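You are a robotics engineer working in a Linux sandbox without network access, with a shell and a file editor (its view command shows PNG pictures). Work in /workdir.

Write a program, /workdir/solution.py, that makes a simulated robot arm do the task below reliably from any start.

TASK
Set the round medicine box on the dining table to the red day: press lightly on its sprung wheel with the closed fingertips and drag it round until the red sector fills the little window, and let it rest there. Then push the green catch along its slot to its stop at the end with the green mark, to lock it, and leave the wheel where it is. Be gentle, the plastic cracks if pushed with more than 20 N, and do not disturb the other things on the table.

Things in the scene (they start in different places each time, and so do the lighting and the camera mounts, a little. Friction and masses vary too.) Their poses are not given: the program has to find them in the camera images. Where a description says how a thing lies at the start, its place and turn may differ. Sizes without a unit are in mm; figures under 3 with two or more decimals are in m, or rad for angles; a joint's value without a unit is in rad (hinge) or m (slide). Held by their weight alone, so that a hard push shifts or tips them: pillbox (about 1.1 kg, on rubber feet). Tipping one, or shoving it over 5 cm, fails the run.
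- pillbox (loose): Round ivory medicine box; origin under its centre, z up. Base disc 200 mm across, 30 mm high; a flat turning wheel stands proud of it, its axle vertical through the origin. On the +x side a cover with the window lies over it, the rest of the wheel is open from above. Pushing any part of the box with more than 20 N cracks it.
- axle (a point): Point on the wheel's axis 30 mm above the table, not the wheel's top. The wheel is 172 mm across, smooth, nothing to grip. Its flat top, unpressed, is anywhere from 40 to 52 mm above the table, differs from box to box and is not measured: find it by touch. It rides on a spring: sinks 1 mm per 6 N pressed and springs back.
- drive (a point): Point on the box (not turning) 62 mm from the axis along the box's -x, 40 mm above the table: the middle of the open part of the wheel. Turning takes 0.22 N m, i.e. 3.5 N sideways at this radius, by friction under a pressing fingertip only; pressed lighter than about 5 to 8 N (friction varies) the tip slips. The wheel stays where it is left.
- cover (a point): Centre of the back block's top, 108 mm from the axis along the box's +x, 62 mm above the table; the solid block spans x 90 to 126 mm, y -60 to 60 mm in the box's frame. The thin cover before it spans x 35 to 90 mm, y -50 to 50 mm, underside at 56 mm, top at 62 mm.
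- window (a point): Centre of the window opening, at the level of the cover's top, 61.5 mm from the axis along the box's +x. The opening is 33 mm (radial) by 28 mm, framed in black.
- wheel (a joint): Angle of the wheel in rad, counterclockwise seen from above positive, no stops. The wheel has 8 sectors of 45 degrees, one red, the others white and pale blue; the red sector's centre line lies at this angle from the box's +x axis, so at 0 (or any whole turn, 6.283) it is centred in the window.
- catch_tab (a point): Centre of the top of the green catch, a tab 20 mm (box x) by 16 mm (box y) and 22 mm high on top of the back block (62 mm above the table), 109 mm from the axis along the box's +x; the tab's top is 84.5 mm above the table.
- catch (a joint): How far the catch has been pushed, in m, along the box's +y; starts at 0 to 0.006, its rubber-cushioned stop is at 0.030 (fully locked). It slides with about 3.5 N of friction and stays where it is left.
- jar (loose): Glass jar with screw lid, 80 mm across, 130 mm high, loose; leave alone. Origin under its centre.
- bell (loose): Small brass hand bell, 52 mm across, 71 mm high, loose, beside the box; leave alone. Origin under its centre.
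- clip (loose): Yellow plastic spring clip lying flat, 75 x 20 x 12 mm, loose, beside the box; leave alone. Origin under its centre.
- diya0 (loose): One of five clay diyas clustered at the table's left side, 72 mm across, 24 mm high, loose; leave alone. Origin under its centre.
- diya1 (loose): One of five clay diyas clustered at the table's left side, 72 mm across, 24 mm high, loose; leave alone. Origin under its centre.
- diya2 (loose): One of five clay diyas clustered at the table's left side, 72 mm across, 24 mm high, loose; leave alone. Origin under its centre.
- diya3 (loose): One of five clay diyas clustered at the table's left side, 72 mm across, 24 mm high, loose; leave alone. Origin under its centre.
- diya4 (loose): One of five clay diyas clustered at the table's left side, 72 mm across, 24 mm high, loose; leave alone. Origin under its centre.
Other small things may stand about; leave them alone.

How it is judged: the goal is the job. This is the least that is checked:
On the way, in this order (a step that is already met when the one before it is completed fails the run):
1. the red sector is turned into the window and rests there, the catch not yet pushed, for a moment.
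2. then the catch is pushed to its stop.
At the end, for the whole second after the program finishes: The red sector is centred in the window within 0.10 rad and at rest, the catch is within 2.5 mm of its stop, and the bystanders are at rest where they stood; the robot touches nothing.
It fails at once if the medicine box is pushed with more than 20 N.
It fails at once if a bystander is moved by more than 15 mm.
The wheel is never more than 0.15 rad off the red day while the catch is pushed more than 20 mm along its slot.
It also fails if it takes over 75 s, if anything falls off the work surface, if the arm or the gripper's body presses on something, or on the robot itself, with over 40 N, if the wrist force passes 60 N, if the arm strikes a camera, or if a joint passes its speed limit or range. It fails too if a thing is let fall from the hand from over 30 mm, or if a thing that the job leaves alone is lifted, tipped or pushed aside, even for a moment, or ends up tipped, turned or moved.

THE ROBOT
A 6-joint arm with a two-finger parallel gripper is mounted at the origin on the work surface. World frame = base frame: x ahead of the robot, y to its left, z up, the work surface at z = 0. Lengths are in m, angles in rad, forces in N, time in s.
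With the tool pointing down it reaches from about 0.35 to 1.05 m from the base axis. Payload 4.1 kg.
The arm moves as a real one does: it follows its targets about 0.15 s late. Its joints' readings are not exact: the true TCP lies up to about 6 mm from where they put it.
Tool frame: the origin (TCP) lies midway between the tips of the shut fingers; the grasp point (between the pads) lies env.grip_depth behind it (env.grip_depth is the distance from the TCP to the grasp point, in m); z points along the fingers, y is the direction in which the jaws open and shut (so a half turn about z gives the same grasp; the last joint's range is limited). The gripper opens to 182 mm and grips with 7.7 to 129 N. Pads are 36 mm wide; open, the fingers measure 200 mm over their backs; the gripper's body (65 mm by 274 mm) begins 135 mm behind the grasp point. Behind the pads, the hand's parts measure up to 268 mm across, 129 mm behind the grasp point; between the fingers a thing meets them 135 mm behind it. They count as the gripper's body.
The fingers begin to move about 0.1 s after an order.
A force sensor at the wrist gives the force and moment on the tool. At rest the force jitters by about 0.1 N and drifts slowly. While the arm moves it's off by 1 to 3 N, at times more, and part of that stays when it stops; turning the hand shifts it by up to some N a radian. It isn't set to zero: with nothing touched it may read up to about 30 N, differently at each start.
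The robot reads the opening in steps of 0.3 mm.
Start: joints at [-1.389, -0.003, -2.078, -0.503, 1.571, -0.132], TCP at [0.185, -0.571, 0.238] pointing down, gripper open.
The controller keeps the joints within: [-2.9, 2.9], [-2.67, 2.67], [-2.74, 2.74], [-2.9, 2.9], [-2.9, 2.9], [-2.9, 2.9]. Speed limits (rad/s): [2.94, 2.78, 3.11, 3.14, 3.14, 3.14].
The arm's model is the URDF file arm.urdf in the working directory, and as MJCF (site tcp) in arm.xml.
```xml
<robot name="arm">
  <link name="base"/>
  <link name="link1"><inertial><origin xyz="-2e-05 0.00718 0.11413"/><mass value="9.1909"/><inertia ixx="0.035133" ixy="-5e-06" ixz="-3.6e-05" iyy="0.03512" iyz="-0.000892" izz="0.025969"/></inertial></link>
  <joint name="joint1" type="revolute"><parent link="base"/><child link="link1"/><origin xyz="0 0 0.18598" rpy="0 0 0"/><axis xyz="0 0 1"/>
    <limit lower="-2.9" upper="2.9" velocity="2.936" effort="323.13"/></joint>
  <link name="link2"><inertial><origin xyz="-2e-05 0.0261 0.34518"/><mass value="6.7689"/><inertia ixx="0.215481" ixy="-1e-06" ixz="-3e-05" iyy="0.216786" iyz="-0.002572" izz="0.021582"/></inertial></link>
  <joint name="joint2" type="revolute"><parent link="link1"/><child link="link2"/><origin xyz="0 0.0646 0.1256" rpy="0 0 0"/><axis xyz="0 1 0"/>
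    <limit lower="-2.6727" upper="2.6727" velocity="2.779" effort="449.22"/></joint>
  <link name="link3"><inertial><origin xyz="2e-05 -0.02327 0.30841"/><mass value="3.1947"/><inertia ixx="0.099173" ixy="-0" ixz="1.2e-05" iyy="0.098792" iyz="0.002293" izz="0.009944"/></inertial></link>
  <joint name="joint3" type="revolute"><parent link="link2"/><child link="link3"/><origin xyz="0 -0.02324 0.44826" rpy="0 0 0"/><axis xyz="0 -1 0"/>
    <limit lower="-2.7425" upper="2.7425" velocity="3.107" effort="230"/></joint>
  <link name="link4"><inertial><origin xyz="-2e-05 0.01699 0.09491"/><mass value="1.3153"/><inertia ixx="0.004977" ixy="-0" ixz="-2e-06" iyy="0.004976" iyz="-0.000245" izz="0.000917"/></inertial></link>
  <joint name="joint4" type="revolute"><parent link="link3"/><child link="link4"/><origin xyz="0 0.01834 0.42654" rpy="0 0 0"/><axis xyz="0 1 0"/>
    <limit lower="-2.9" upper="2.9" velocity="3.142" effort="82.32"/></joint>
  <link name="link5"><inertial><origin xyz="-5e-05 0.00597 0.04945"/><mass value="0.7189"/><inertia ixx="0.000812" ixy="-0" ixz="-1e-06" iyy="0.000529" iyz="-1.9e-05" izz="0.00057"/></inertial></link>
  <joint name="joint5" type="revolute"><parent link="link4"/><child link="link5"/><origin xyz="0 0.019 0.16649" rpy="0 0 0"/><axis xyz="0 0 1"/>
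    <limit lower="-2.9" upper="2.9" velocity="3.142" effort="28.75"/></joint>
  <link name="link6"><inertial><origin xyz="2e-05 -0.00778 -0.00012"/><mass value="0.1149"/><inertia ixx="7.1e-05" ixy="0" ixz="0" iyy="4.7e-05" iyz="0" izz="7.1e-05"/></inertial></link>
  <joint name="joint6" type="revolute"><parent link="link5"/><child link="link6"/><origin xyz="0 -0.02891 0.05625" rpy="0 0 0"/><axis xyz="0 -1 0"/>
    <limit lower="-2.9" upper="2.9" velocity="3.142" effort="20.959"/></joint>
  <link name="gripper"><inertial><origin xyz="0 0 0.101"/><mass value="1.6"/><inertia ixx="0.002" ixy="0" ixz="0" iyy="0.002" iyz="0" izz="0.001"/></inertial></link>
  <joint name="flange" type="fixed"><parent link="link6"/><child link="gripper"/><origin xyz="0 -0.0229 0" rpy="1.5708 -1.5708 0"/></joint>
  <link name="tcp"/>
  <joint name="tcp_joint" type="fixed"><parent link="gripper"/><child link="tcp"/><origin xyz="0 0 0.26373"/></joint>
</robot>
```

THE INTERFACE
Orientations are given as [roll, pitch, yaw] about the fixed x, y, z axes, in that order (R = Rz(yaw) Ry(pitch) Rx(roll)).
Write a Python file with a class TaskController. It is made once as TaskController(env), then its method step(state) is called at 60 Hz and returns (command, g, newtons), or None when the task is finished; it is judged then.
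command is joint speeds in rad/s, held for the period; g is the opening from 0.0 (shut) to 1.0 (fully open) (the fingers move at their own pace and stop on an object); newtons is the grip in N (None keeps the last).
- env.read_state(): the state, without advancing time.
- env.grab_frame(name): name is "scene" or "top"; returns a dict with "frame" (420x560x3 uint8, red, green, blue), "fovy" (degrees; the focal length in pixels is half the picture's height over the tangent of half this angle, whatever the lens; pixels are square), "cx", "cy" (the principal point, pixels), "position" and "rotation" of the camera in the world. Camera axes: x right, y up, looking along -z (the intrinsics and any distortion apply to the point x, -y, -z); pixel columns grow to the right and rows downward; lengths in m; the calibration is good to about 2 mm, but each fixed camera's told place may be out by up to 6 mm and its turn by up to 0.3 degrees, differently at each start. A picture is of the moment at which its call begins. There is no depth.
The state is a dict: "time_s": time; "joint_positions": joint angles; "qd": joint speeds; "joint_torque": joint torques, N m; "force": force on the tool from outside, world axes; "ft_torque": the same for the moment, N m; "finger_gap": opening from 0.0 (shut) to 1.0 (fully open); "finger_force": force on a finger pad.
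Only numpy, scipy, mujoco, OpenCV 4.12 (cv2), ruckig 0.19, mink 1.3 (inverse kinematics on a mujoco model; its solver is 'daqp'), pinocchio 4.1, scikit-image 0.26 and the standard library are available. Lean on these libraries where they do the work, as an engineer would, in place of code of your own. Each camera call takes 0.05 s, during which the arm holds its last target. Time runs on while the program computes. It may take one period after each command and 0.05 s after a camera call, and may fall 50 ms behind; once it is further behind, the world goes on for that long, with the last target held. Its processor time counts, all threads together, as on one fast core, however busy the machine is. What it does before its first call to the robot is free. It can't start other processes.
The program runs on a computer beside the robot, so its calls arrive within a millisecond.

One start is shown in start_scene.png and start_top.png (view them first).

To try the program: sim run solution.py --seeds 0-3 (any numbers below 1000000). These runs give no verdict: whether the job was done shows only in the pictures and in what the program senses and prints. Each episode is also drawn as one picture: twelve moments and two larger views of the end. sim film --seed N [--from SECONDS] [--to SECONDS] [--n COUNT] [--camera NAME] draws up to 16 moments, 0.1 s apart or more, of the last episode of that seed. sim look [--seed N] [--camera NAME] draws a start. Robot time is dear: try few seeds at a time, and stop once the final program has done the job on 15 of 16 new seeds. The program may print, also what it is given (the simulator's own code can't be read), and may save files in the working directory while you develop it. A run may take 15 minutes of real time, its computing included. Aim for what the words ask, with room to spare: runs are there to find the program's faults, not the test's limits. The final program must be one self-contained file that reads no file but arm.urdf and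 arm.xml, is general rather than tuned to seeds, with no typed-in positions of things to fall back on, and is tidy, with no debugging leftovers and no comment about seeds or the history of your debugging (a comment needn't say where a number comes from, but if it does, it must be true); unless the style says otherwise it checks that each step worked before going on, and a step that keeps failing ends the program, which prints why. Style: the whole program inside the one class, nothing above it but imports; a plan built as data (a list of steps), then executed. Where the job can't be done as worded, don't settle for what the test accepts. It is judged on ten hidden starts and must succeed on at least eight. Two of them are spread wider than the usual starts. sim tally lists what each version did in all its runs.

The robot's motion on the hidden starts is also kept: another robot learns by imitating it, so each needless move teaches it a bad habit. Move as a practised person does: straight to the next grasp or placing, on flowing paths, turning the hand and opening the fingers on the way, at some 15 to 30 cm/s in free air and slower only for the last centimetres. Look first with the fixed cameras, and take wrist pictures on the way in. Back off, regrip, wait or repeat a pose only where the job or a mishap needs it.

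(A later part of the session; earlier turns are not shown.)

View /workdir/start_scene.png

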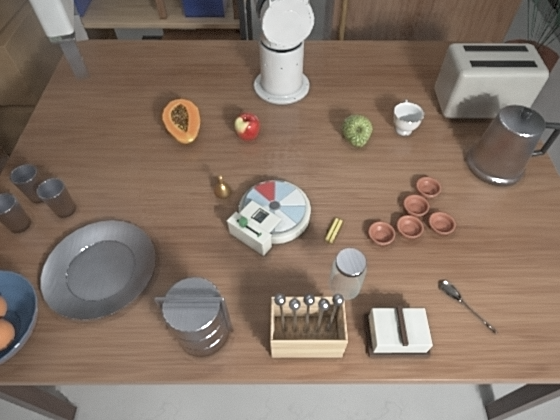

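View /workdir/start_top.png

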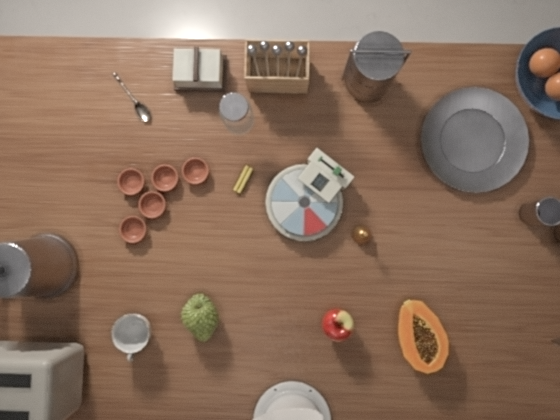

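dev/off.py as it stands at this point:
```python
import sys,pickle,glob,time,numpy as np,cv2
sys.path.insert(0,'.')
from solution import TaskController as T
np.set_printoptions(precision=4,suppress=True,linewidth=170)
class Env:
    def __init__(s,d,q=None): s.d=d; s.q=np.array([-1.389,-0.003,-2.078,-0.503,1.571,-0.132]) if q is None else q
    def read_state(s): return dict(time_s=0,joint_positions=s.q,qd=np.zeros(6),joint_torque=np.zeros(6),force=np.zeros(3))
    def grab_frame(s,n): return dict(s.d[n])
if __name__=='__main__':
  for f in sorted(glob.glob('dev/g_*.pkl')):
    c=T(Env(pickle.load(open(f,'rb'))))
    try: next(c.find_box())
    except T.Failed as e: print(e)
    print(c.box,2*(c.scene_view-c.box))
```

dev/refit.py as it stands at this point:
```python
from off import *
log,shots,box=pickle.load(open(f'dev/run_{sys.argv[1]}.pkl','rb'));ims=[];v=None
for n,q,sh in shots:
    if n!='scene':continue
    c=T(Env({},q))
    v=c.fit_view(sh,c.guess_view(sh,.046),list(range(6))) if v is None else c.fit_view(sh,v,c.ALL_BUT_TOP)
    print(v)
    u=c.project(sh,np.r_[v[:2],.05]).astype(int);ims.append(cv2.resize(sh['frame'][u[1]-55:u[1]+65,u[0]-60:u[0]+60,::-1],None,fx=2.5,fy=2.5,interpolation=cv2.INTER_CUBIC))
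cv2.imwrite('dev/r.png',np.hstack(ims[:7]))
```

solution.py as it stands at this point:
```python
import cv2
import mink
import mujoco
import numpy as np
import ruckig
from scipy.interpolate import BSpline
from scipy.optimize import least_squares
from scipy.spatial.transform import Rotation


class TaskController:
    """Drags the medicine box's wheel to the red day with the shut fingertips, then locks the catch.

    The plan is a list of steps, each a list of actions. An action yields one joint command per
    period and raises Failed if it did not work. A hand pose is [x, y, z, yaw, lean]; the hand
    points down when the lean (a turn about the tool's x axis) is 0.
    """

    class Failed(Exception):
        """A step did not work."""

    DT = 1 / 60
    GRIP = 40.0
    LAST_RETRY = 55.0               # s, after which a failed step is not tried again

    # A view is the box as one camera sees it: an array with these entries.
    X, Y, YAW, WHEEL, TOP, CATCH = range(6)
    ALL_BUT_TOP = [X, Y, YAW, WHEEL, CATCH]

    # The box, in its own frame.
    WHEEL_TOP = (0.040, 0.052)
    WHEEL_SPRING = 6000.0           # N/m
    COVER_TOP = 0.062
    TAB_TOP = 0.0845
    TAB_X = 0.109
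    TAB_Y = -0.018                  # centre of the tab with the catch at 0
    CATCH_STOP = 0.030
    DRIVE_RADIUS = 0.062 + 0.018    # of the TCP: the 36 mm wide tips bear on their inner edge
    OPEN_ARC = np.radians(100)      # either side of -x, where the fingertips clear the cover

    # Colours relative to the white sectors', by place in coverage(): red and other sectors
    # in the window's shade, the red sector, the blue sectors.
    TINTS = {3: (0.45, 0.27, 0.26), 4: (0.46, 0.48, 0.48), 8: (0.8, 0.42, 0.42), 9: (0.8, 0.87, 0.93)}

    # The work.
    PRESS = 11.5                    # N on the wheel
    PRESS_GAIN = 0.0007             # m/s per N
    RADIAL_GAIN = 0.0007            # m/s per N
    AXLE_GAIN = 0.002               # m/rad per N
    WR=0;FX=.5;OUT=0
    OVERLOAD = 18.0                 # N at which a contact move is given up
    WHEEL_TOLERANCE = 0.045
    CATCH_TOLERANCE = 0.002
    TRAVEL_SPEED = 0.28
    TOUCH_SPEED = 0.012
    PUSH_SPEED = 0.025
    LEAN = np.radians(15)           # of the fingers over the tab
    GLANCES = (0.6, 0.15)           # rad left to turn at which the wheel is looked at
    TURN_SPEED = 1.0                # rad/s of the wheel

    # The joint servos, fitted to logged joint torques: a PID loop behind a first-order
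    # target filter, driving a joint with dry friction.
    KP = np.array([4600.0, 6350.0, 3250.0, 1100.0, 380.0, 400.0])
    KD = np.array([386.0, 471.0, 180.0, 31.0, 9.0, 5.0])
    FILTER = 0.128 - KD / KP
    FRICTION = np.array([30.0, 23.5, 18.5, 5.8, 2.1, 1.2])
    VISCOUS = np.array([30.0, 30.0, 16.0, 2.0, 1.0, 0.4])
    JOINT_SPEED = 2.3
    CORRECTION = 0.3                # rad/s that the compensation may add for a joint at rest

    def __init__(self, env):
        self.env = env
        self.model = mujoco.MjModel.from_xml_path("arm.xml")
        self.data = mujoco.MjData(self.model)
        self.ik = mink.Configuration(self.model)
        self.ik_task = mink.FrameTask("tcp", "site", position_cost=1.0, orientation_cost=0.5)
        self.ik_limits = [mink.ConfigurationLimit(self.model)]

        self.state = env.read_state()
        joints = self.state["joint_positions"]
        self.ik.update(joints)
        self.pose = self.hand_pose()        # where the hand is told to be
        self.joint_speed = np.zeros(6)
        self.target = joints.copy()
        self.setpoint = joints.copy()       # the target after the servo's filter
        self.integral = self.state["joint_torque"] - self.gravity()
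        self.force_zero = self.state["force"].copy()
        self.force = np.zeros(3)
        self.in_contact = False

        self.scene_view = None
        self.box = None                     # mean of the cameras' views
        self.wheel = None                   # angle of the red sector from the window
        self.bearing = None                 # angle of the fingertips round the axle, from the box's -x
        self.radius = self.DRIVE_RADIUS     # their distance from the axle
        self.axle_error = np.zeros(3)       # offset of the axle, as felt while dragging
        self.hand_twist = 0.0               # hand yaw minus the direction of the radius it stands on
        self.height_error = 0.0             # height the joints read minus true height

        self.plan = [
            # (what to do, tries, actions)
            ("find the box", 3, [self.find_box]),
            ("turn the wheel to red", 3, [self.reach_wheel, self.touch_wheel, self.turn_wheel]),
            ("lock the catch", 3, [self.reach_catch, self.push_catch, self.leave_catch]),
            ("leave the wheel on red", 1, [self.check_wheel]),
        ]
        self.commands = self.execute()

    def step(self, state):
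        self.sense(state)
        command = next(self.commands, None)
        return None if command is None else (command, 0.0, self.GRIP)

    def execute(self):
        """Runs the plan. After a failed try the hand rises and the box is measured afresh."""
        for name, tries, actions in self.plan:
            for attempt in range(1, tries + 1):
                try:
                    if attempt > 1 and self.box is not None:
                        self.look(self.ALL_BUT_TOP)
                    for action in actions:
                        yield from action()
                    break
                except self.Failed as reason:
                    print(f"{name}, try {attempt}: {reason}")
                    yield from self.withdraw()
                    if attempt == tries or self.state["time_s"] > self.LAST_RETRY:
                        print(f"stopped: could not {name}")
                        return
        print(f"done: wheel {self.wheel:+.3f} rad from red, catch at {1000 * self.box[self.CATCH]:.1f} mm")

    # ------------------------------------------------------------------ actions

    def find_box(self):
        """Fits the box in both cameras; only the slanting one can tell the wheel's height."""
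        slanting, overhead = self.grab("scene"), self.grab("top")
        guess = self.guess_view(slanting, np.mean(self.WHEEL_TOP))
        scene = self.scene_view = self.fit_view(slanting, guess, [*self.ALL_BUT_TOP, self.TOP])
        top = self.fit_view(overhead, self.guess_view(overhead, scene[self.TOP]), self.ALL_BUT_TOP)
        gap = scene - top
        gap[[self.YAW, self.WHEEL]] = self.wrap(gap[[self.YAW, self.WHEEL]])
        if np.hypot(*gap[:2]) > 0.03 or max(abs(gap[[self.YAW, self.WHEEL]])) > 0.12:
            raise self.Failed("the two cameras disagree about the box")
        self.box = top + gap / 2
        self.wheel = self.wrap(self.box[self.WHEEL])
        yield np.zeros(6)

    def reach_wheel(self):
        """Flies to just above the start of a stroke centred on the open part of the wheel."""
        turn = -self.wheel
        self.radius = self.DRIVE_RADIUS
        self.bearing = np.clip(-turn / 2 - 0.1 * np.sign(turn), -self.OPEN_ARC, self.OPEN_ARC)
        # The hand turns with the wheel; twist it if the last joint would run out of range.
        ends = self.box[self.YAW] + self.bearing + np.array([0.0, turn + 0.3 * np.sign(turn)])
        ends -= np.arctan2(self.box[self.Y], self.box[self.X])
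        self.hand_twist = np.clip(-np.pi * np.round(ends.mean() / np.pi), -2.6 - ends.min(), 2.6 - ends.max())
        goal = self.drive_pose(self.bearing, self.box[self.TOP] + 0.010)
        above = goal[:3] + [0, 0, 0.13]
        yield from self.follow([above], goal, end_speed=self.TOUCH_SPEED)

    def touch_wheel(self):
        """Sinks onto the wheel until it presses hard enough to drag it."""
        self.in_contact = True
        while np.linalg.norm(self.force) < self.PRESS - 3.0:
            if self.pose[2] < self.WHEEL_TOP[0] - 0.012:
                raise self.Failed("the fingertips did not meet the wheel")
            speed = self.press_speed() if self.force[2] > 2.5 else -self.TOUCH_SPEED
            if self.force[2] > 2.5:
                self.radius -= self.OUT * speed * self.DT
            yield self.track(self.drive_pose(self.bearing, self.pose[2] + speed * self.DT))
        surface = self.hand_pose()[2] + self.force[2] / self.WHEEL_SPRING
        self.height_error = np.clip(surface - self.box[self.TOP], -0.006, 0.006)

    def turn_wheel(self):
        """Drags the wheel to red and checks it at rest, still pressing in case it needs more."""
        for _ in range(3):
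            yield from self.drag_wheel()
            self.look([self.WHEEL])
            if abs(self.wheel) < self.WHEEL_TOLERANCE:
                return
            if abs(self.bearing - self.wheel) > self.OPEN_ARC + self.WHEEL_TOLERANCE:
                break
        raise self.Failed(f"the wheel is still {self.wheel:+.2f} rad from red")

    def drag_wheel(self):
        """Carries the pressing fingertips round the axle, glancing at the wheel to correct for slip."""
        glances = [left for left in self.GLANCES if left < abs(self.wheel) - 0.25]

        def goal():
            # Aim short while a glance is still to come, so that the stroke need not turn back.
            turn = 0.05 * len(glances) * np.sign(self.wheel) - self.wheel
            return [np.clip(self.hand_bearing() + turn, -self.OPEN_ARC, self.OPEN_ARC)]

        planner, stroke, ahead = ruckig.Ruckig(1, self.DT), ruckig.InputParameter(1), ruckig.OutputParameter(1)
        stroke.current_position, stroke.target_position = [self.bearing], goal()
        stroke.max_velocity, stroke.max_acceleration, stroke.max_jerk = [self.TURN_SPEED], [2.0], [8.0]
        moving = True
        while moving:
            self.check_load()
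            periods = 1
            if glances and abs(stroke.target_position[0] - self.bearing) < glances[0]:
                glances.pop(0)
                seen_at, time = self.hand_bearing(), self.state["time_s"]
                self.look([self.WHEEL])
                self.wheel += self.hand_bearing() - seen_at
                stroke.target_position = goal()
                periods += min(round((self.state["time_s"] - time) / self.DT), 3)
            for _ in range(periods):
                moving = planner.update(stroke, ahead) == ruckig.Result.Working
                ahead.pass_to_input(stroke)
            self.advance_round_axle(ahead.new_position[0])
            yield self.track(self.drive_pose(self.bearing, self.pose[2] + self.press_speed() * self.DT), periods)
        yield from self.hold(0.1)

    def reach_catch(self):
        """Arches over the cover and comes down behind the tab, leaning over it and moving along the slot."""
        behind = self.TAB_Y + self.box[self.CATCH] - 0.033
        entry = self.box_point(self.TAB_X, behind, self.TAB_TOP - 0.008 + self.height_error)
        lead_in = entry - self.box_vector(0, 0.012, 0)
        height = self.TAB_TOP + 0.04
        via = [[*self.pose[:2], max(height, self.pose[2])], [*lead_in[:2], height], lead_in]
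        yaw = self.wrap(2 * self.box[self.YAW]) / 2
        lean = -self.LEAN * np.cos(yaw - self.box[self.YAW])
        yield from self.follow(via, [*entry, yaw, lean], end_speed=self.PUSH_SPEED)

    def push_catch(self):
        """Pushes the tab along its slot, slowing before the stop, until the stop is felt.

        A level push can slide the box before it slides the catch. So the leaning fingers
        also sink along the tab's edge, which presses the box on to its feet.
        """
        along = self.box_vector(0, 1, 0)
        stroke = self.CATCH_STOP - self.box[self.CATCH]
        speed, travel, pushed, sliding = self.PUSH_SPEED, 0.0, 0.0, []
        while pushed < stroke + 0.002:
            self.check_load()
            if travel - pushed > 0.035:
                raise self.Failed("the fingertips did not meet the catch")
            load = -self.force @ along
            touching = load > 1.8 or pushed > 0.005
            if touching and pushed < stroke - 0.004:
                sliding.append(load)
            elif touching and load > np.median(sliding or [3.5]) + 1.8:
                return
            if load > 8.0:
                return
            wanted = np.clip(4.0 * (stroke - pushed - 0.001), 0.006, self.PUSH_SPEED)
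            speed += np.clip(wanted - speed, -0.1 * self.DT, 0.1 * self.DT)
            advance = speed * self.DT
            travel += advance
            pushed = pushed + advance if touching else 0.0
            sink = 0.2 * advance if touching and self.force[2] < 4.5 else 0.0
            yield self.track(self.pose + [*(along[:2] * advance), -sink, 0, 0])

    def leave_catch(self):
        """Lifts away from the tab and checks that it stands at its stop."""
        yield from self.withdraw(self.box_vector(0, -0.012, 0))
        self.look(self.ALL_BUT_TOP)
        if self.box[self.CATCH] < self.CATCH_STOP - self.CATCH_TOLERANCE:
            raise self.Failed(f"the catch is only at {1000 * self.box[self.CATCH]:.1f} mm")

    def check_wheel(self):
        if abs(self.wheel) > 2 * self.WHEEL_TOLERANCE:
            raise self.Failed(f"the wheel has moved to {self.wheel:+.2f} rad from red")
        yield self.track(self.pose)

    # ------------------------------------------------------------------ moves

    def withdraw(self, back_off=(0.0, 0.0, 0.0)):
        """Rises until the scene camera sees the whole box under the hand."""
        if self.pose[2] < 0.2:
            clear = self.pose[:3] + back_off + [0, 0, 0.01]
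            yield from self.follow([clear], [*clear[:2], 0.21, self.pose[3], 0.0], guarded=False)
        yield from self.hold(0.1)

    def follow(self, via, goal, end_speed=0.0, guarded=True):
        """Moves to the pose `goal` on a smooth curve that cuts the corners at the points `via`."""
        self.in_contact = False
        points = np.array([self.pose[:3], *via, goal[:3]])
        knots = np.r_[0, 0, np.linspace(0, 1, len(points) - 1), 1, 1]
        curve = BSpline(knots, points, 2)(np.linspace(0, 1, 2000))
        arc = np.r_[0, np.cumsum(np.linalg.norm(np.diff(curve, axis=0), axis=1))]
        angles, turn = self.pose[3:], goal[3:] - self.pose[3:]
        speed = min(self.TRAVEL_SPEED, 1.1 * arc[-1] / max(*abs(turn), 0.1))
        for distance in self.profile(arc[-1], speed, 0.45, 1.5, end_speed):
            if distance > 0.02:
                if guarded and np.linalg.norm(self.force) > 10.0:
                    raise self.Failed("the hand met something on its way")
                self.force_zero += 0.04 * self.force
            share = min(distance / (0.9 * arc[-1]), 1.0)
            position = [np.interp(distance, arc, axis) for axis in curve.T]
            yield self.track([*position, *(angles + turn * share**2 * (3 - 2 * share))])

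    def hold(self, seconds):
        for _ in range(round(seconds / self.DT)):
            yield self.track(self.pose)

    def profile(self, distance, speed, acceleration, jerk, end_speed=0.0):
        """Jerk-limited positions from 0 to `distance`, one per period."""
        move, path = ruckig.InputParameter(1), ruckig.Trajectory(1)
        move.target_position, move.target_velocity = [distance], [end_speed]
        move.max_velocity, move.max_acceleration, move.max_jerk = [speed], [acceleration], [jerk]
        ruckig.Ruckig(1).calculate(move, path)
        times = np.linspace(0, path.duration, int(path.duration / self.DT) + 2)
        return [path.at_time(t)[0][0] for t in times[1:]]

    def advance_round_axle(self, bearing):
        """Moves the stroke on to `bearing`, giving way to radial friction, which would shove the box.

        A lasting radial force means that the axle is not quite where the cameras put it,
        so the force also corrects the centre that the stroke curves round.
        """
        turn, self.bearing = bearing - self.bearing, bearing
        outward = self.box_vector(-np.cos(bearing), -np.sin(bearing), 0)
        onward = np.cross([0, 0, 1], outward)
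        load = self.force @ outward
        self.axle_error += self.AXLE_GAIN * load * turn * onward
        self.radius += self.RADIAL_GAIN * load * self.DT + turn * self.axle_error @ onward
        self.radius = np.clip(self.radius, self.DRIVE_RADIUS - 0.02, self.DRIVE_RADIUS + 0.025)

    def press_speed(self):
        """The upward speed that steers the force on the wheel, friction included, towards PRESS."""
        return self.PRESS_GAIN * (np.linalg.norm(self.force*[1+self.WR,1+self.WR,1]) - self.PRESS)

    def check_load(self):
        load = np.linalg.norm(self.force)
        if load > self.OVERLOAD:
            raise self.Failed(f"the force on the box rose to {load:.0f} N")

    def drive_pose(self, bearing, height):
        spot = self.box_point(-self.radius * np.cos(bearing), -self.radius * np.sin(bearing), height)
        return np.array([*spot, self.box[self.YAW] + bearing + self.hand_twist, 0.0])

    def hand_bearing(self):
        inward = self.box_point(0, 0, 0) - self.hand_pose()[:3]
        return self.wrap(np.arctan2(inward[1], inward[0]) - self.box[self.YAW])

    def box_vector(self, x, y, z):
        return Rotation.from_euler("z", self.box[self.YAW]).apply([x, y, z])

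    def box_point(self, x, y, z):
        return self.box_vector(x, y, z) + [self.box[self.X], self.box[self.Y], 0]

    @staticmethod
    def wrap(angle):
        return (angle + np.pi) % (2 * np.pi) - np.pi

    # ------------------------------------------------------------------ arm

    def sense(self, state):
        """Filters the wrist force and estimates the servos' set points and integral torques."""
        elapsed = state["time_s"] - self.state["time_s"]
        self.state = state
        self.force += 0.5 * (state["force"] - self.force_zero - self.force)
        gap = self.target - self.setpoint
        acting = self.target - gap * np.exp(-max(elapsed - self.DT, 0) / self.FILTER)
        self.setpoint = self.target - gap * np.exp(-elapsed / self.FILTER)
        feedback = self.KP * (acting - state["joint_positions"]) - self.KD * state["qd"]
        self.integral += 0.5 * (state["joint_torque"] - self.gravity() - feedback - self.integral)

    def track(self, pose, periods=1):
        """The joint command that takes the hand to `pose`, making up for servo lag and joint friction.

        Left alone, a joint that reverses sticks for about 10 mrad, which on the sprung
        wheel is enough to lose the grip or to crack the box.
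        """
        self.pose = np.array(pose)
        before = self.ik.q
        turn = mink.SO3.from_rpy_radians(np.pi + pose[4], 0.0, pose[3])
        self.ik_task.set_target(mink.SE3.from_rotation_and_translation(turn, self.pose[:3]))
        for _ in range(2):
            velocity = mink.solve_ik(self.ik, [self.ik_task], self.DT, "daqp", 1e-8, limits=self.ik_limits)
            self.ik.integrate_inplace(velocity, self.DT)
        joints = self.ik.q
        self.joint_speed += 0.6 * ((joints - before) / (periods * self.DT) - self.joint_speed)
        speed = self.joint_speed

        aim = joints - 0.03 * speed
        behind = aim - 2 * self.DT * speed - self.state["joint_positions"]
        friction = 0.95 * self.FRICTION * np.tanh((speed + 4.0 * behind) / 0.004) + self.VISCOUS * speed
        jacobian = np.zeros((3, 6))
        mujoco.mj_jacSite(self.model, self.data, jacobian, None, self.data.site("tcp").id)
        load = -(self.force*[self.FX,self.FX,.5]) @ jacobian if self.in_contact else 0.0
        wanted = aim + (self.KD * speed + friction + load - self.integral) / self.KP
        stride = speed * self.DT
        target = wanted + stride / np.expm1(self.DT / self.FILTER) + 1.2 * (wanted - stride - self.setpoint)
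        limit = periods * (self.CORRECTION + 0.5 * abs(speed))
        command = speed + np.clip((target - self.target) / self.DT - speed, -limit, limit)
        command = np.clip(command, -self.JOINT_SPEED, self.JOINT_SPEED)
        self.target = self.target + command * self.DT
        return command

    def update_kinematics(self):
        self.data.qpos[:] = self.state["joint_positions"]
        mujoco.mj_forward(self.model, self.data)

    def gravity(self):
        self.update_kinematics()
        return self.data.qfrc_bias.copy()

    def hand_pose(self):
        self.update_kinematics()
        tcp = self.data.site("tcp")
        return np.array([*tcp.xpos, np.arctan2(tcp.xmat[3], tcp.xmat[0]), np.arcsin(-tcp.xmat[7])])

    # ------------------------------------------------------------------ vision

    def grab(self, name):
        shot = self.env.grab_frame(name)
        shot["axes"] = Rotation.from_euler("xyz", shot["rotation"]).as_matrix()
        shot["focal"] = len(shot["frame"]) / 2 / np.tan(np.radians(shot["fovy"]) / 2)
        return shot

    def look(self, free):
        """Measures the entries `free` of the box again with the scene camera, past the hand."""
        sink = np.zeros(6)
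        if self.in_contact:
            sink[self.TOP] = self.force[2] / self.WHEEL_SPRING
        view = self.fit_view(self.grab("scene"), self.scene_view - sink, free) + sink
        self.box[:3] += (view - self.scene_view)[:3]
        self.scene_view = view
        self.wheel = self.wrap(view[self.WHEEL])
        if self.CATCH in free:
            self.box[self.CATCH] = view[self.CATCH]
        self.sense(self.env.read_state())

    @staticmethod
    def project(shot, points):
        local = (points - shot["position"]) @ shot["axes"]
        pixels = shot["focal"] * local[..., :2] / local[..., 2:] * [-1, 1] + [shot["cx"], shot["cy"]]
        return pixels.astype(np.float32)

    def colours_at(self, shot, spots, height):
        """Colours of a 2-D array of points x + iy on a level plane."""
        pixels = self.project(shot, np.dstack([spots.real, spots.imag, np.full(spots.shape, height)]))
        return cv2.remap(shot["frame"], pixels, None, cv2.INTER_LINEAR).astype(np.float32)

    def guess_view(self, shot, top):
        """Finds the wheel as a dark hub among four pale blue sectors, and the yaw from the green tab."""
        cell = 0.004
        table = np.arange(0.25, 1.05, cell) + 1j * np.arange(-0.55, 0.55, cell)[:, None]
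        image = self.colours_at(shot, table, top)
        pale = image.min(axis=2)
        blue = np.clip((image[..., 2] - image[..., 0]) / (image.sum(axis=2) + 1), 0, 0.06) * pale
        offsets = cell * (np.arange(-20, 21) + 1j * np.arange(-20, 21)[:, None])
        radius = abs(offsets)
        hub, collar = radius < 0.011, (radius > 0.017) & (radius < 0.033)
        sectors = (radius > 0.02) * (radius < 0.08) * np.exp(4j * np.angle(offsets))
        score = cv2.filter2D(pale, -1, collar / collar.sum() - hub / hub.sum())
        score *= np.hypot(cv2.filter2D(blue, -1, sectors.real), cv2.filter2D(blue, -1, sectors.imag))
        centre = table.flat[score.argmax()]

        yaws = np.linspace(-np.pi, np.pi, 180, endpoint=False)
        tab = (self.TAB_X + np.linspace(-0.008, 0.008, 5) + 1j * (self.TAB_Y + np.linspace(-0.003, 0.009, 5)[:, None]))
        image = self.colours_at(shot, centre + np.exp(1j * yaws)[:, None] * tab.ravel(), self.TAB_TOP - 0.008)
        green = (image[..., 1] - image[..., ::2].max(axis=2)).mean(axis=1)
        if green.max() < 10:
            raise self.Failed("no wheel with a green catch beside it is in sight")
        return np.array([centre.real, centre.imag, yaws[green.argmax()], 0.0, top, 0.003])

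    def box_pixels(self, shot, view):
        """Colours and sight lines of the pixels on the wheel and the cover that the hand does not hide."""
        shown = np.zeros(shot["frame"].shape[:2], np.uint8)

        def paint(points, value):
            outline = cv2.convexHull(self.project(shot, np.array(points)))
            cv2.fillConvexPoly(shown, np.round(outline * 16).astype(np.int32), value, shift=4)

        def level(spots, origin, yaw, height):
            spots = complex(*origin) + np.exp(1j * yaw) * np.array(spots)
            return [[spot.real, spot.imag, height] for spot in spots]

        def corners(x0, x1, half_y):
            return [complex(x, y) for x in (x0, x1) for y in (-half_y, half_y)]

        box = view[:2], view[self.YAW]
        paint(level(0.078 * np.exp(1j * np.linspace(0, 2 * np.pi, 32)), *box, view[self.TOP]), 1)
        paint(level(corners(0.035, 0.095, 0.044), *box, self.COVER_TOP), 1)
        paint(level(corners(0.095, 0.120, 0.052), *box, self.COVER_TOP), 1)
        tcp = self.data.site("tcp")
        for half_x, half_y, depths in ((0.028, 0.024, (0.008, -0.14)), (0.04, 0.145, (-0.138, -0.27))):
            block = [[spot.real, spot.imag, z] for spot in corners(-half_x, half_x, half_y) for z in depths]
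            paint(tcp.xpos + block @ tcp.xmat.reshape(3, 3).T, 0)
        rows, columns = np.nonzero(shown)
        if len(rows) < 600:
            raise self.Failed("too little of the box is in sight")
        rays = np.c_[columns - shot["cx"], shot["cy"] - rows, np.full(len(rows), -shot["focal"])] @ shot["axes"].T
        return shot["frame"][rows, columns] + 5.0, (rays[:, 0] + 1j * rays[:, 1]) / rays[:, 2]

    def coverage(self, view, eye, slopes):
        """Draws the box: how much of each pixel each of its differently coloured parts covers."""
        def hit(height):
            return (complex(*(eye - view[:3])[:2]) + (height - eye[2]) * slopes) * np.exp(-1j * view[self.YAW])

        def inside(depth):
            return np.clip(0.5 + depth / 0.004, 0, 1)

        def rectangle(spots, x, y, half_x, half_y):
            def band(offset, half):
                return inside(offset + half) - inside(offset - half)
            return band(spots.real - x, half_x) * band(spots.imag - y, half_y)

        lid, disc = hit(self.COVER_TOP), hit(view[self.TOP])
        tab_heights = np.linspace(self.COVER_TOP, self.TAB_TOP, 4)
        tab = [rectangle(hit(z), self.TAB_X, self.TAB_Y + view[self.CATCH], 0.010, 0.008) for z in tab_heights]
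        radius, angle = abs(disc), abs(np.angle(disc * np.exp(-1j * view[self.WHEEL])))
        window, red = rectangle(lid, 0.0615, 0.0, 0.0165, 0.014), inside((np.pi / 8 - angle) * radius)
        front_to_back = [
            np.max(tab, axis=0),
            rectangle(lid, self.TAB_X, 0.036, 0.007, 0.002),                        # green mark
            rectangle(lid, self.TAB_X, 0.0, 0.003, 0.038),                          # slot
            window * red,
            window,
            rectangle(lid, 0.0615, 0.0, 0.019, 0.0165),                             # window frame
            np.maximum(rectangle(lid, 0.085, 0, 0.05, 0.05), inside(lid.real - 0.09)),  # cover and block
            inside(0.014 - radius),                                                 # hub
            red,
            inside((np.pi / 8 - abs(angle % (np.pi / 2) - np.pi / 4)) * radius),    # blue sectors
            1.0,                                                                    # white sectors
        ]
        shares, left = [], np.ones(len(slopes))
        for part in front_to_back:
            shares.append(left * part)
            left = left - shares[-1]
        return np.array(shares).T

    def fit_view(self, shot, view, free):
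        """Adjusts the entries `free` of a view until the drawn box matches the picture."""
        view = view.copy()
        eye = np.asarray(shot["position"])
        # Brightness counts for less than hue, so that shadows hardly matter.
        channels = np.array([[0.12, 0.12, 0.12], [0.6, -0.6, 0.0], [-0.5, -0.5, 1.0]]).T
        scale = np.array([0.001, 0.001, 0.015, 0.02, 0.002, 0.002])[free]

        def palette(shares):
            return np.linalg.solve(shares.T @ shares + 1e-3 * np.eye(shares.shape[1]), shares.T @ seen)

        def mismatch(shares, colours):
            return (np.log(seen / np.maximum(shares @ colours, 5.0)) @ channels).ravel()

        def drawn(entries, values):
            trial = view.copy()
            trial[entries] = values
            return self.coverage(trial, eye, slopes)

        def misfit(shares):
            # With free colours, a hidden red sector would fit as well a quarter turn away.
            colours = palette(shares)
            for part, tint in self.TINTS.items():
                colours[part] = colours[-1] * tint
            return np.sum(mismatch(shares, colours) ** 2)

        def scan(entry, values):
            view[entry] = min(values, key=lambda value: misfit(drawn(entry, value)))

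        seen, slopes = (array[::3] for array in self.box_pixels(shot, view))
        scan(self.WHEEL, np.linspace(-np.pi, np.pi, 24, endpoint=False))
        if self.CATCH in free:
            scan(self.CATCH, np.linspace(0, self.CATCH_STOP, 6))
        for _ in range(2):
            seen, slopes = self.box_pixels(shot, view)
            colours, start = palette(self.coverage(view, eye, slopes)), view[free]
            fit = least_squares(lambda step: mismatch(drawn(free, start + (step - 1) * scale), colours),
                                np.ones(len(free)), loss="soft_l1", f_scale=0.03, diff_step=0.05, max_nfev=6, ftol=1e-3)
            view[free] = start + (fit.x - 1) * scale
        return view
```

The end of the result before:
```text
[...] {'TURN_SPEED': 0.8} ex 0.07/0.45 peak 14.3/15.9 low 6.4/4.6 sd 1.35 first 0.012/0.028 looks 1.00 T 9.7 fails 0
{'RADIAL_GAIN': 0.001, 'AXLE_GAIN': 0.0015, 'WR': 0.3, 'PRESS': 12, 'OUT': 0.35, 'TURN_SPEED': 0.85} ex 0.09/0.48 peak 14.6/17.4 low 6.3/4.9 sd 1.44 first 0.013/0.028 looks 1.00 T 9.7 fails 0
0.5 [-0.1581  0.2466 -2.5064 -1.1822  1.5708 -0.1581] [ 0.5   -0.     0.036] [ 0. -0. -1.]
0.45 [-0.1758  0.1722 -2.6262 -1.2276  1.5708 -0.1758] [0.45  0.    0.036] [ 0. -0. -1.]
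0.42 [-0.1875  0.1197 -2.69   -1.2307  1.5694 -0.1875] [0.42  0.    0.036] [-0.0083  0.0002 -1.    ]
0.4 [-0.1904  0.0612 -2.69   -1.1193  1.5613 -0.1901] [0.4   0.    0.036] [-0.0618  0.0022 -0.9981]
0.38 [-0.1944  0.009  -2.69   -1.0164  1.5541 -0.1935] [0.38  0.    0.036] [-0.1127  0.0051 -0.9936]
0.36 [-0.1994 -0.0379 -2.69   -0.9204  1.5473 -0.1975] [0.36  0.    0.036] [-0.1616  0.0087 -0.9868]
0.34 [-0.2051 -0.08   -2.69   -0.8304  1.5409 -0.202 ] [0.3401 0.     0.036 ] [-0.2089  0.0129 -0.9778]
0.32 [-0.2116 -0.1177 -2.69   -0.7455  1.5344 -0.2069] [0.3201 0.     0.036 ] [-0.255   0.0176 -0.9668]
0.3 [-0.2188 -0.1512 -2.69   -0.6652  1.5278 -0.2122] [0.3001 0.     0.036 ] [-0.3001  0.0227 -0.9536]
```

```bash
cd /workdir; export OMP_NUM_THREADS=1 OPENBLAS_NUM_THREADS=1; python3 dev/sur.py "FX=0,WR=.3,PRESS=12" "FX=0,WR=.3,PRESS=12,RADIAL_GAIN=.0004" "FX=.25,WR=.3,PRESS=12,RADIAL_GAIN=.0005" "FX=0,WR=.3,PRESS=12,OUT=.35" "FX=0,WR=.3,PRESS=12,TURN_SPEED=.85" "FX=0,WR=.3,PRESS=12,PRESS_GAIN=.0005" "FX=0,WR=.3,PRESS=12,RADIAL_GAIN=.0005,AXLE_GAIN=.0025,TURN_SPEED=.9" "FX=0,WR=.3,PRESS=12,RADIAL_GAIN=.0002,AXLE_GAIN=.0025,TURN_SPEED=.9"
cat > dev/find.py <<'E'
E
python3 - <<'E'
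s=open('/workdir/solution.py').read()+'''
Base=TaskController
class TaskController(Base):
    def step(s,st):
        try:
            next(s.find_box()); print('BOX',np.round(s.box,3).tolist(),np.round(2*(s.scene_view-s.box)[:4],3).tolist())
        except s.Failed as e: print('BOX FAIL',e)
'''
open('/workdir/dev/find.py','w').write(s)
E
sim run dev/find.py --seeds 200-229 | grep -e BOX -e seed.*ran | paste - - | sed 's/ran (.*computed)//' | cut -c1-150
```

```text
{'FX': 0, 'WR': 0.3, 'PRESS': 12} ex 0.05/0.28 peak 13.9/14.8 low 6.2/4.6 sd 1.40 first 0.013/0.029 looks 1.00 T 9.4 fails 0
{'FX': 0, 'WR': 0.3, 'PRESS': 12, 'RADIAL_GAIN': 0.0004} ex 0.06/0.39 peak 13.8/15.5 low 6.4/4.9 sd 1.36 first 0.014/0.029 looks 1.00 T 9.4 fails 0
{'FX': 0.25, 'WR': 0.3, 'PRESS': 12, 'RADIAL_GAIN': 0.0005} ex 0.07/0.33 peak 13.8/15.7 low 6.3/4.3 sd 1.32 first 0.013/0.029 looks 1.00 T 9.4 fails 0
{'FX': 0, 'WR': 0.3, 'PRESS': 12, 'OUT': 0.35} ex 0.05/0.30 peak 13.9/15.2 low 6.0/4.7 sd 1.46 first 0.013/0.029 looks 1.00 T 9.4 fails 0
{'FX': 0, 'WR': 0.3, 'PRESS': 12, 'TURN_SPEED': 0.85} ex 0.05/0.31 peak 14.0/15.4 low 6.2/4.6 sd 1.38 first 0.014/0.030 looks 1.00 T 9.7 fails 0
{'FX': 0, 'WR': 0.3, 'PRESS': 12, 'PRESS_GAIN': 0.0005} ex 0.04/0.20 peak 13.7/15.5 low 6.0/4.4 sd 1.47 first 0.013/0.029 looks 1.00 T 9.5 fails 0
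{'FX': 0, 'WR': 0.3, 'PRESS': 12, 'RADIAL_GAIN': 0.0005, 'AXLE_GAIN': 0.0025, 'TURN_SPEED': 0.9} ex 0.05/0.26 peak 14.0/15.8 low 6.3/4.8 sd 1.38 first 0.014/0.028 looks 1.00 T 9.5 fails 0
{'FX': 0, 'WR': 0.3, 'PRESS': 12, 'RADIAL_GAIN': 0.0002, 'AXLE_GAIN': 0.0025, 'TURN_SPEED': 0.9} ex 0.06/0.29 peak 13.9/15.6 low 6.6/5.1 sd 1.38 first 0.014/0.028 looks 1.00 T 9.6 fails 0
seed 200: 	    BOX [0.525, -0.111, -0.114, -2.778, 0.047, 0.003] [0.005, 0.004, -0.006, 0.014]
seed 201: 	    BOX [0.507, -0.0, -0.085, -2.249, 0.046, 0.001] [-0.001, -0.0, -0.003, -0.004]
seed 202: 	    BOX [0.525, -0.019, 0.007, 2.183, 0.045, 0.003] [0.001, -0.001, 0.002, -0.01]
seed 203: 	    BOX [0.611, -0.021, -0.178, 2.261, 0.051, 0.003] [0.007, -0.012, 0.005, -0.015]
seed 204: 	    BOX [0.556, 0.08, -0.055, 0.753, 0.043, -0.0] [-0.003, 0.003, -0.01, 0.016]
seed 205: 	    BOX [0.499, -0.093, 0.048, 2.75, 0.043, 0.002] [-0.007, -0.005, 0.015, -0.018]
seed 206: 	    BOX [0.601, -0.056, -0.336, -1.222, 0.041, 0.005] [-0.002, -0.001, -0.004, -0.011]
seed 207: 	    BOX [0.464, -0.093, 0.342, -1.635, 0.047, 0.005] [-0.002, 0.001, -0.009, 0.002]
seed 208: 	    BOX [0.572, -0.09, 0.232, -1.045, 0.05, 0.005] [0.003, 0.004, 0.004, -0.011]
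seed 209: 	    BOX [0.628, 0.035, -0.761, 1.383, 0.049, 0.005] [-0.006, 0.009, 0.004, 0.009]
seed 210: 	    BOX [0.585, 0.067, 0.011, 0.777, 0.047, 0.002] [-0.002, 0.011, 0.003, 0.004]
seed 211: 	    BOX [0.525, -0.091, 0.425, 2.302, 0.052, 0.006] [0.003, -0.002, 0.009, -0.007]
seed 212: 	    BOX [0.58, -0.038, 0.597, 1.546, 0.042, 0.005] [-0.005, 0.003, 0.014, -0.018]
seed 213: 	    BOX [0.504, 0.071, 0.221, 2.649, 0.05, 0.005] [0.01, -0.006, -0.001, -0.004]
seed 214: 	    BOX [0.472, -0.082, 0.357, 2.999, 0.05, 0.006] [0.007, 0.001, 0.006, -0.005]
seed 215: 	    BOX [0.531, -0.074, 0.544, -3.027, 0.041, 0.002] [0.005, 0.007, 0.005, -0.008]
seed 216: 	    BOX [0.582, 0.018, -0.021, -2.311, 0.052, 0.003] [-0.002, -0.008, -0.002, 0.007]
seed 217: 	    BOX [0.549, 0.038, 0.36, 2.38, 0.051, 0.004] [0.002, -0.0, 0.008, -0.008]
seed 218: 	    BOX [0.531, 0.034, 0.403, 1.486, 0.044, 0.001] [-0.005, 0.009, 0.021, -0.031]
seed 219: 	    BOX [0.605, -0.042, 0.43, 1.802, 0.05, -0.0] [0.002, -0.0, -0.003, 0.002]
seed 220: 	    BOX [0.482, -0.005, 0.232, 2.331, 0.05, 0.003] [0.0, 0.0, 0.007, -0.017]
seed 221: 	    BOX [0.452, -0.191, -0.331, 2.264, 0.05, 0.002] [0.011, -0.008, 0.01, -0.008]
seed 222: 	    BOX [0.604, 0.031, 0.747, -1.191, 0.041, 0.003] [0.004, 0.004, -0.005, -0.007]
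seed 223: 	    BOX [0.559, 0.055, -0.053, -2.183, 0.043, 0.002] [0.001, -0.006, -0.004, 0.004]
seed 224: 	    BOX [0.589, -0.053, -0.176, -1.711, 0.048, 0.001] [-0.001, -0.004, -0.002, 0.004]
seed 225: 	    BOX [0.494, -0.061, -0.161, -2.379, 0.05, 0.003] [0.002, 0.004, -0.001, 0.0]
seed 226: 	    BOX [0.522, 0.036, 0.511, -2.604, 0.042, 0.002] [-0.006, 0.006, -0.001, -0.004]
seed 227: 	    BOX [0.523, -0.071, -0.043, -1.419, 0.045, -0.0] [0.003, -0.0, -0.006, 0.005]
seed 228: 	    BOX [0.54, -0.018, -0.04, -1.945, 0.046, 0.002] [-0.002, 0.001, 0.007, 0.0]
seed 229: 	    BOX [0.481, 0.086, -0.436, -2.556, 0.046, 0.004] [0.008, -0.006, 0.0, -0.006]
```

```bash
cd /workdir; python3 - <<'E'
s=open('solution.py').read()
def rep(a,b):
    global s
    assert a in s,a
    s=s.replace(a,b)
def cut(a,b,new):
    global s
    i=s.index(a);j=s.index(b,i);s=s[:i]+new+s[j:]
rep("    WR=0;FX=.5;OUT=0\n","")
rep("PRESS = 11.5                    # N on the wheel","PRESS = 12.0                    # N on the wheel, as press_load() counts it")
rep("PRESS_GAIN = 0.0007","PRESS_GAIN = 0.0006");rep("RADIAL_GAIN = 0.0007","RADIAL_GAIN = 0.0006")
rep("    DRIVE_RADIUS = 0.062 + 0.018    # of the TCP: the 36 mm wide tips bear on their inner edge\n","    DRIVE_RADIUS = 0.062 + TIP_HALF_WIDTH   # of the TCP: the flat tips bear on their inner edge\n")
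rep("    GRIP = 40.0\n","    GRIP = 40.0\n    TIP_HALF_WIDTH = 0.018\n    NEAREST = 0.425                 # m from the base axis, inside which an upright hand strains the elbow's range\n")
rep("load = -(self.force*[self.FX,self.FX,.5]) @ jacobian","load = -0.5 * self.force[2] * jacobian[2]")
cut("    def press_speed","    def check_load",'''    def press_load(self):
        """The force on the wheel with friction counted extra, so that a wheel that grips well is pressed less."""
        return np.linalg.norm(self.force * [1.3, 1.3, 1.0])

    def press_speed(self):
        """The upward speed that steers the load on the wheel towards PRESS."""
        return self.PRESS_GAIN * (self.press_load() - self.PRESS)

''')
rep("while np.linalg.norm(self.force) < self.PRESS - 3.0","while self.press_load() < self.PRESS - 3.0")
rep("""            if self.force[2] > 2.5:
                self.radius -= self.OUT * speed * self.DT
""","")
cut("        self.bearing = None ","        self.height_error",'''        self.axle = None                    # centre of the stroke on the wheel
        self.axle_error = np.zeros(3)       # offset of the real axle from it, as felt while dragging
        self.bearing = None                 # direction from the fingertips to that centre
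        self.radius = None                  # their distance from it
        self.hand_twist = 0.0               # hand yaw minus bearing
''')
cut("        self.radius = self.DRIVE_RADIUS\n","        self.hand_twist = np.clip",'''        self.axle, self.radius = self.box_point(0, 0, 0), self.DRIVE_RADIUS
        self.bearing = self.within_open_arc(self.box[self.YAW] - turn / 2 - 0.1 * np.sign(turn))
        # The hand turns with the wheel; twist it if the last joint would run out of range.
        ends = self.bearing + np.array([0.0, turn + 0.3 * np.sign(turn)]) - np.arctan2(self.axle[1], self.axle[0])
''')
rep("self.drive_pose(self.bearing, ","self.drive_pose(")
rep("self.look([self.WHEEL])","self.look(self.POSE_AND_WHEEL)")
rep("    ALL_BUT_TOP = [X, Y, YAW, WHEEL, CATCH]","    POSE_AND_WHEEL = [X, Y, YAW, WHEEL]\n    ALL_BUT_TOP = [*POSE_AND_WHEEL, CATCH]")
rep("if abs(self.bearing - self.wheel) > self.OPEN_ARC","if abs(self.bearing - self.wheel - self.box[self.YAW]) > self.OPEN_ARC")
rep("[np.clip(self.hand_bearing() + turn, -self.OPEN_ARC, self.OPEN_ARC)]","[self.within_open_arc(self.hand_bearing() + turn)]")
rep("outward = self.box_vector(-np.cos(bearing), -np.sin(bearing), 0)","outward = -np.array([np.cos(bearing), np.sin(bearing), 0])")
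cut("    def drive_pose","    def box_vector",'''    def drive_pose(self, height):
        spot = self.axle[:2] - self.radius * np.array([np.cos(self.bearing), np.sin(self.bearing)])
        return np.array([*spot, height, self.bearing + self.hand_twist, 0.0])

    def hand_bearing(self):
        """The bearing at which the joints' readings put the fingertips."""
        inward = self.axle - self.hand_pose()[:3]
        return self.bearing + self.wrap(np.arctan2(inward[1], inward[0]) - self.bearing)

    def within_open_arc(self, bearing):
        return np.clip(bearing, self.box[self.YAW] - self.OPEN_ARC, self.box[self.YAW] + self.OPEN_ARC)

''')
cut("        turn = mink.SO3","        for _ in range(2):",'''        self.ik_task.set_target(self.tool_frame(self.pose))
''')
rep("    def update_kinematics",'''    def tool_frame(self, pose):
        """The TCP frame for a hand pose. Near the base the fingers point a little towards it, to spare the elbow."""
        x, y, z, yaw, lean = pose
        reach = np.hypot(x, y)
        pitch = 2.7 * 0.012 * np.logaddexp(0.0, (self.NEAREST - reach) / 0.012)
        turn = mink.SO3.exp(pitch * np.array([-y, x, 0.0]) / reach) @ mink.SO3.from_rpy_radians(np.pi + lean, 0.0, yaw)
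        edge_drop = self.TIP_HALF_WIDTH * abs(turn.as_matrix()[2, 0])
        return mink.SE3.from_rotation_and_translation(turn, np.array([x, y, z + edge_drop]))

    def update_kinematics''')
cut("        seen, slopes = (array[::3]","            colours, start =",'''        for _ in range(2):
            pixels = self.box_pixels(shot, view)
            seen, slopes = (array[::3] for array in pixels)
            scan(self.WHEEL, view[self.WHEEL] + np.linspace(-np.pi, np.pi, 16, endpoint=False))
            if self.CATCH in free:
                scan(self.CATCH, [view[self.CATCH], *np.linspace(0, self.CATCH_STOP, 6)])
            seen, slopes = pixels
''')
rep("        return view\n","        view[self.WHEEL] = self.wrap(view[self.WHEEL])\n        return view\n")
rep("self.wheel = self.wrap(view[self.WHEEL])","self.wheel = view[self.WHEEL]")
rep("self.hand_pose()[2] + self.force[2] / self.WHEEL_SPRING","self.pose[2] + self.force[2] / self.WHEEL_SPRING") if 0 else 0
open('solution.py','w').write(s)
E
export OMP_NUM_THREADS=1 OPENBLAS_NUM_THREADS=1; python3 dev/sur.py "" "NEAREST=.5"; python3 dev/off.py;  python3 dev/refit.py 649
sed -i "s/'cpu %.2f'%(time.process_time()-t))/'cpu %.2f'%(time.process_time()-t))/" dev/wrap.txt
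cat > dev/go.sh <<'E'
cd /workdir; cat solution.py dev/wrap.txt > dev/logged.py; sim run dev/logged.py --seeds $1 | grep -v -e drawn -e printed | sed 's/(forces smoothed.*limit)//'
E
bash dev/go.sh 107,207,214,209
```

```text
{} ex 0.04/0.25 peak 13.7/15.2 low 6.0/4.5 sd 1.50 first 0.020/0.137 looks 1.04 T 9.5 fails 0
{'NEAREST': 0.5} ex 0.04/0.21 peak 13.9/17.3 low 4.9/0.0 sd 2.32 first 0.053/0.364 looks 1.33 T 10.8 fails 4
[0.6066 0.0579 0.4453 2.233  0.0444 0.0056] [ 0.0078 -0.0085 -0.0017  0.0017  0.      0.0002]
[ 0.4897 -0.0626 -0.5858 -1.6159  0.0531  0.004 ] [-0.0137 -0.0006 -0.0081  0.0134  0.      0.0021]
[ 0.5309 -0.0549  0.4286  1.1529  0.0443  0.002 ] [ 0.0005  0.0034  0.0005  0.0043  0.     -0.    ]
[ 0.5393  0.0014 -0.2638 -2.6488  0.0488  0.0013] [-0.0065  0.0047  0.005  -0.0044  0.      0.0007]
[ 0.6015 -0.0866 -0.5304 -0.7606  0.048   0.0043] [ 0.0038  0.0021  0.0041 -0.0073  0.     -0.0003]
[ 0.5671  0.0999 -0.5151  2.1807  0.0513  0.0005] [-0.0032  0.0047 -0.0033 -0.0076  0.      0.0002]
[ 0.4797 -0.0967 -0.0975  0.9432  0.045   0.0011] [ 0.     -0.0045  0.0021  0.0134  0.      0.0003]
[ 0.5195 -0.1153 -0.7975 -2.6221  0.0474  0.0044] [-0.0007 -0.0014  0.005   0.0002  0.     -0.0007]
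[ 0.5473 -0.1107 -0.3273 -3.0763  0.0417  0.004 ] [0.003  0.005  0.001  0.0062 0.     0.0015]
[ 0.5734  0.1732  0.1684 -1.3188  0.0441  0.0021] [ 0.0067  0.0004 -0.0023  0.0138  0.      0.0004]
[ 0.5871 -0.0118  0.064  -2.0921  0.051   0.005 ] [-0.0097  0.0019  0.      0.0011  0.     -0.0002]
[ 0.5378 -0.0788 -0.9287  1.434   0.0513  0.0009] [ 0.0019 -0.0036  0.0073 -0.0094  0.      0.0005]
[ 0.533  -0.0807 -0.039   3.0998  0.042   0.002 ]
[ 0.5426 -0.0748 -0.0784  0.908   0.042   0.002 ]
[ 0.5451 -0.0748 -0.1042  0.4078  0.042   0.0023]
[ 0.5475 -0.0775 -0.1072  0.1151  0.042   0.0021]
[ 0.5477 -0.078  -0.0976 -0.0484  0.042   0.0019]
[ 0.5476 -0.0777 -0.1006 -0.1126  0.042   0.0018]
[ 0.5476 -0.0743 -0.0759 -0.1151  0.042   0.0275]
[ 0.5476 -0.0743 -0.0753 -0.1169  0.042   0.0277]
[ 0.5478 -0.0733 -0.065  -0.1171  0.042   0.0293]
seed 107: ran (23.84 s, 0.11 s of it while the program computed)
  peaks : {'wrist_N': 12.32, 'joint_speed': 0.59}
    tag 649
      t=0.00 view [ 0.533  -0.0807 -0.039   3.0998  0.042   0.002 ] cpu 0.06
      t=0.00 view [ 0.5275 -0.0851 -0.0465  3.1092  0.042   0.0027] cpu 0.06
      t=7.78 view [ 0.5329 -0.081  -0.0354  0.7126  0.0402  0.002 ] cpu 0.03
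      t=8.26 view [ 0.5329 -0.0806 -0.0473  0.2042  0.0403  0.002 ] cpu 0.04
      t=8.89 view [ 0.5329 -0.0806 -0.0424 -0.0394  0.0402  0.002 ] cpu 0.04
      t=15.32 view [ 0.5333 -0.0779 -0.0143 -0.0541  0.042   0.0273] cpu 0.05
    lock the catch, try 1: the catch is only at 27.3 mm
      t=15.47 view [ 0.5333 -0.0779 -0.0163 -0.0516  0.042   0.0274] cpu 0.04
      t=22.48 view [ 0.5338 -0.0762 -0.0019 -0.0458  0.042   0.0292] cpu 0.05
    done: wheel -0.046 rad from red, catch at 29.2 mm
      drag Fz 6.3..11.8 herr -0.0035
      zero shift [ 0.4 -0.8  0.1] push peak 7.9 qmax [1.39 0.41 2.64 1.22 1.57 2.11]
seed 207: ran (14.28 s, 0.1 s of it while the program computed)
  peaks : {'wrist_N': 14.12, 'joint_speed': 0.66}
    tag 259
      t=0.00 view [ 0.463  -0.0925  0.3379 -1.6345  0.0466  0.0045] cpu 0.05
      t=0.00 view [ 0.4652 -0.0933  0.3467 -1.6358  0.0466  0.0042] cpu 0.06
      t=5.87 view [ 0.4627 -0.0927  0.3346 -0.8165  0.0452  0.0045] cpu 0.04
      t=6.47 view [ 0.4627 -0.0925  0.3367 -0.2581  0.0445  0.0045] cpu 0.05
      t=7.23 view [ 0.4629 -0.0926  0.3384 -0.0279  0.0449  0.0045] cpu 0.04
      t=12.92 view [ 0.4624 -0.0911  0.3344 -0.0162  0.0466  0.0299] cpu 0.04
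    done: wheel -0.016 rad from red, catch at 29.9 mm
      drag Fz 4.3..14.5 herr -0.0020
      zero shift [ 0.1 -0.5 -0.3] push peak 9.5 qmax [1.39 0.42 2.68 1.26 1.57 1.69]
seed 214: ran (16.99 s, 0.12 s of it while the program computed)
  peaks : {'wrist_N': 12.45, 'joint_speed': 0.56}
    tag 4747
      t=0.00 view [ 0.4756 -0.0819  0.3634  2.9903  0.0504  0.0056] cpu 0.06
      t=0.00 view [ 0.469  -0.0826  0.3556  2.9988  0.0504  0.006 ] cpu 0.07
      t=7.97 view [ 0.4754 -0.0819  0.3627  0.8538  0.049   0.0056] cpu 0.04
      t=8.61 view [ 0.4755 -0.0818  0.3612  0.1777  0.0486  0.0056] cpu 0.04
      t=9.38 view [ 0.4755 -0.0816  0.3594 -0.0018  0.049   0.0056] cpu 0.04
      t=15.62 view [ 0.475  -0.0805  0.3776 -0.005   0.0504  0.0298] cpu 0.05
    done: wheel -0.005 rad from red, catch at 29.8 mm
      drag Fz 6.7..12.6 herr -0.0029
      zero shift [-0.4 -0.4 -0.1] push peak 8.3 qmax [1.39 0.35 2.67 1.25 1.57 2.47]
seed 209: ran (14.77 s, 0.12 s of it while the program computed)
  peaks : {'wrist_N': 12.26, 'joint_speed': 0.41}
    tag 2469
      t=0.00 view [ 0.625   0.0387 -0.7583  1.3863  0.0493  0.005 ] cpu 0.07
      t=0.00 view [ 0.6309  0.0301 -0.7608  1.3747  0.0493  0.0044] cpu 0.06
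      t=6.08 view [ 0.6247  0.0385 -0.7512  0.7451  0.0477  0.005 ] cpu 0.04
      t=6.60 view [ 0.6248  0.0384 -0.7521  0.2081  0.0478  0.005 ] cpu 0.05
      t=7.25 view [ 0.6247  0.0383 -0.7487 -0.0293  0.0475  0.005 ] cpu 0.04
      t=13.40 view [ 0.6263  0.0395 -0.7364 -0.0221  0.0493  0.0289] cpu 0.05
    done: wheel -0.022 rad from red, catch at 28.9 mm
      drag Fz 5.1..12.8 herr -0.0026
      zero shift [-0.1 -1.  -0.1] push peak 8.4 qmax [1.39 0.52 2.45 1.1  1.57 1.39]
4 run
```

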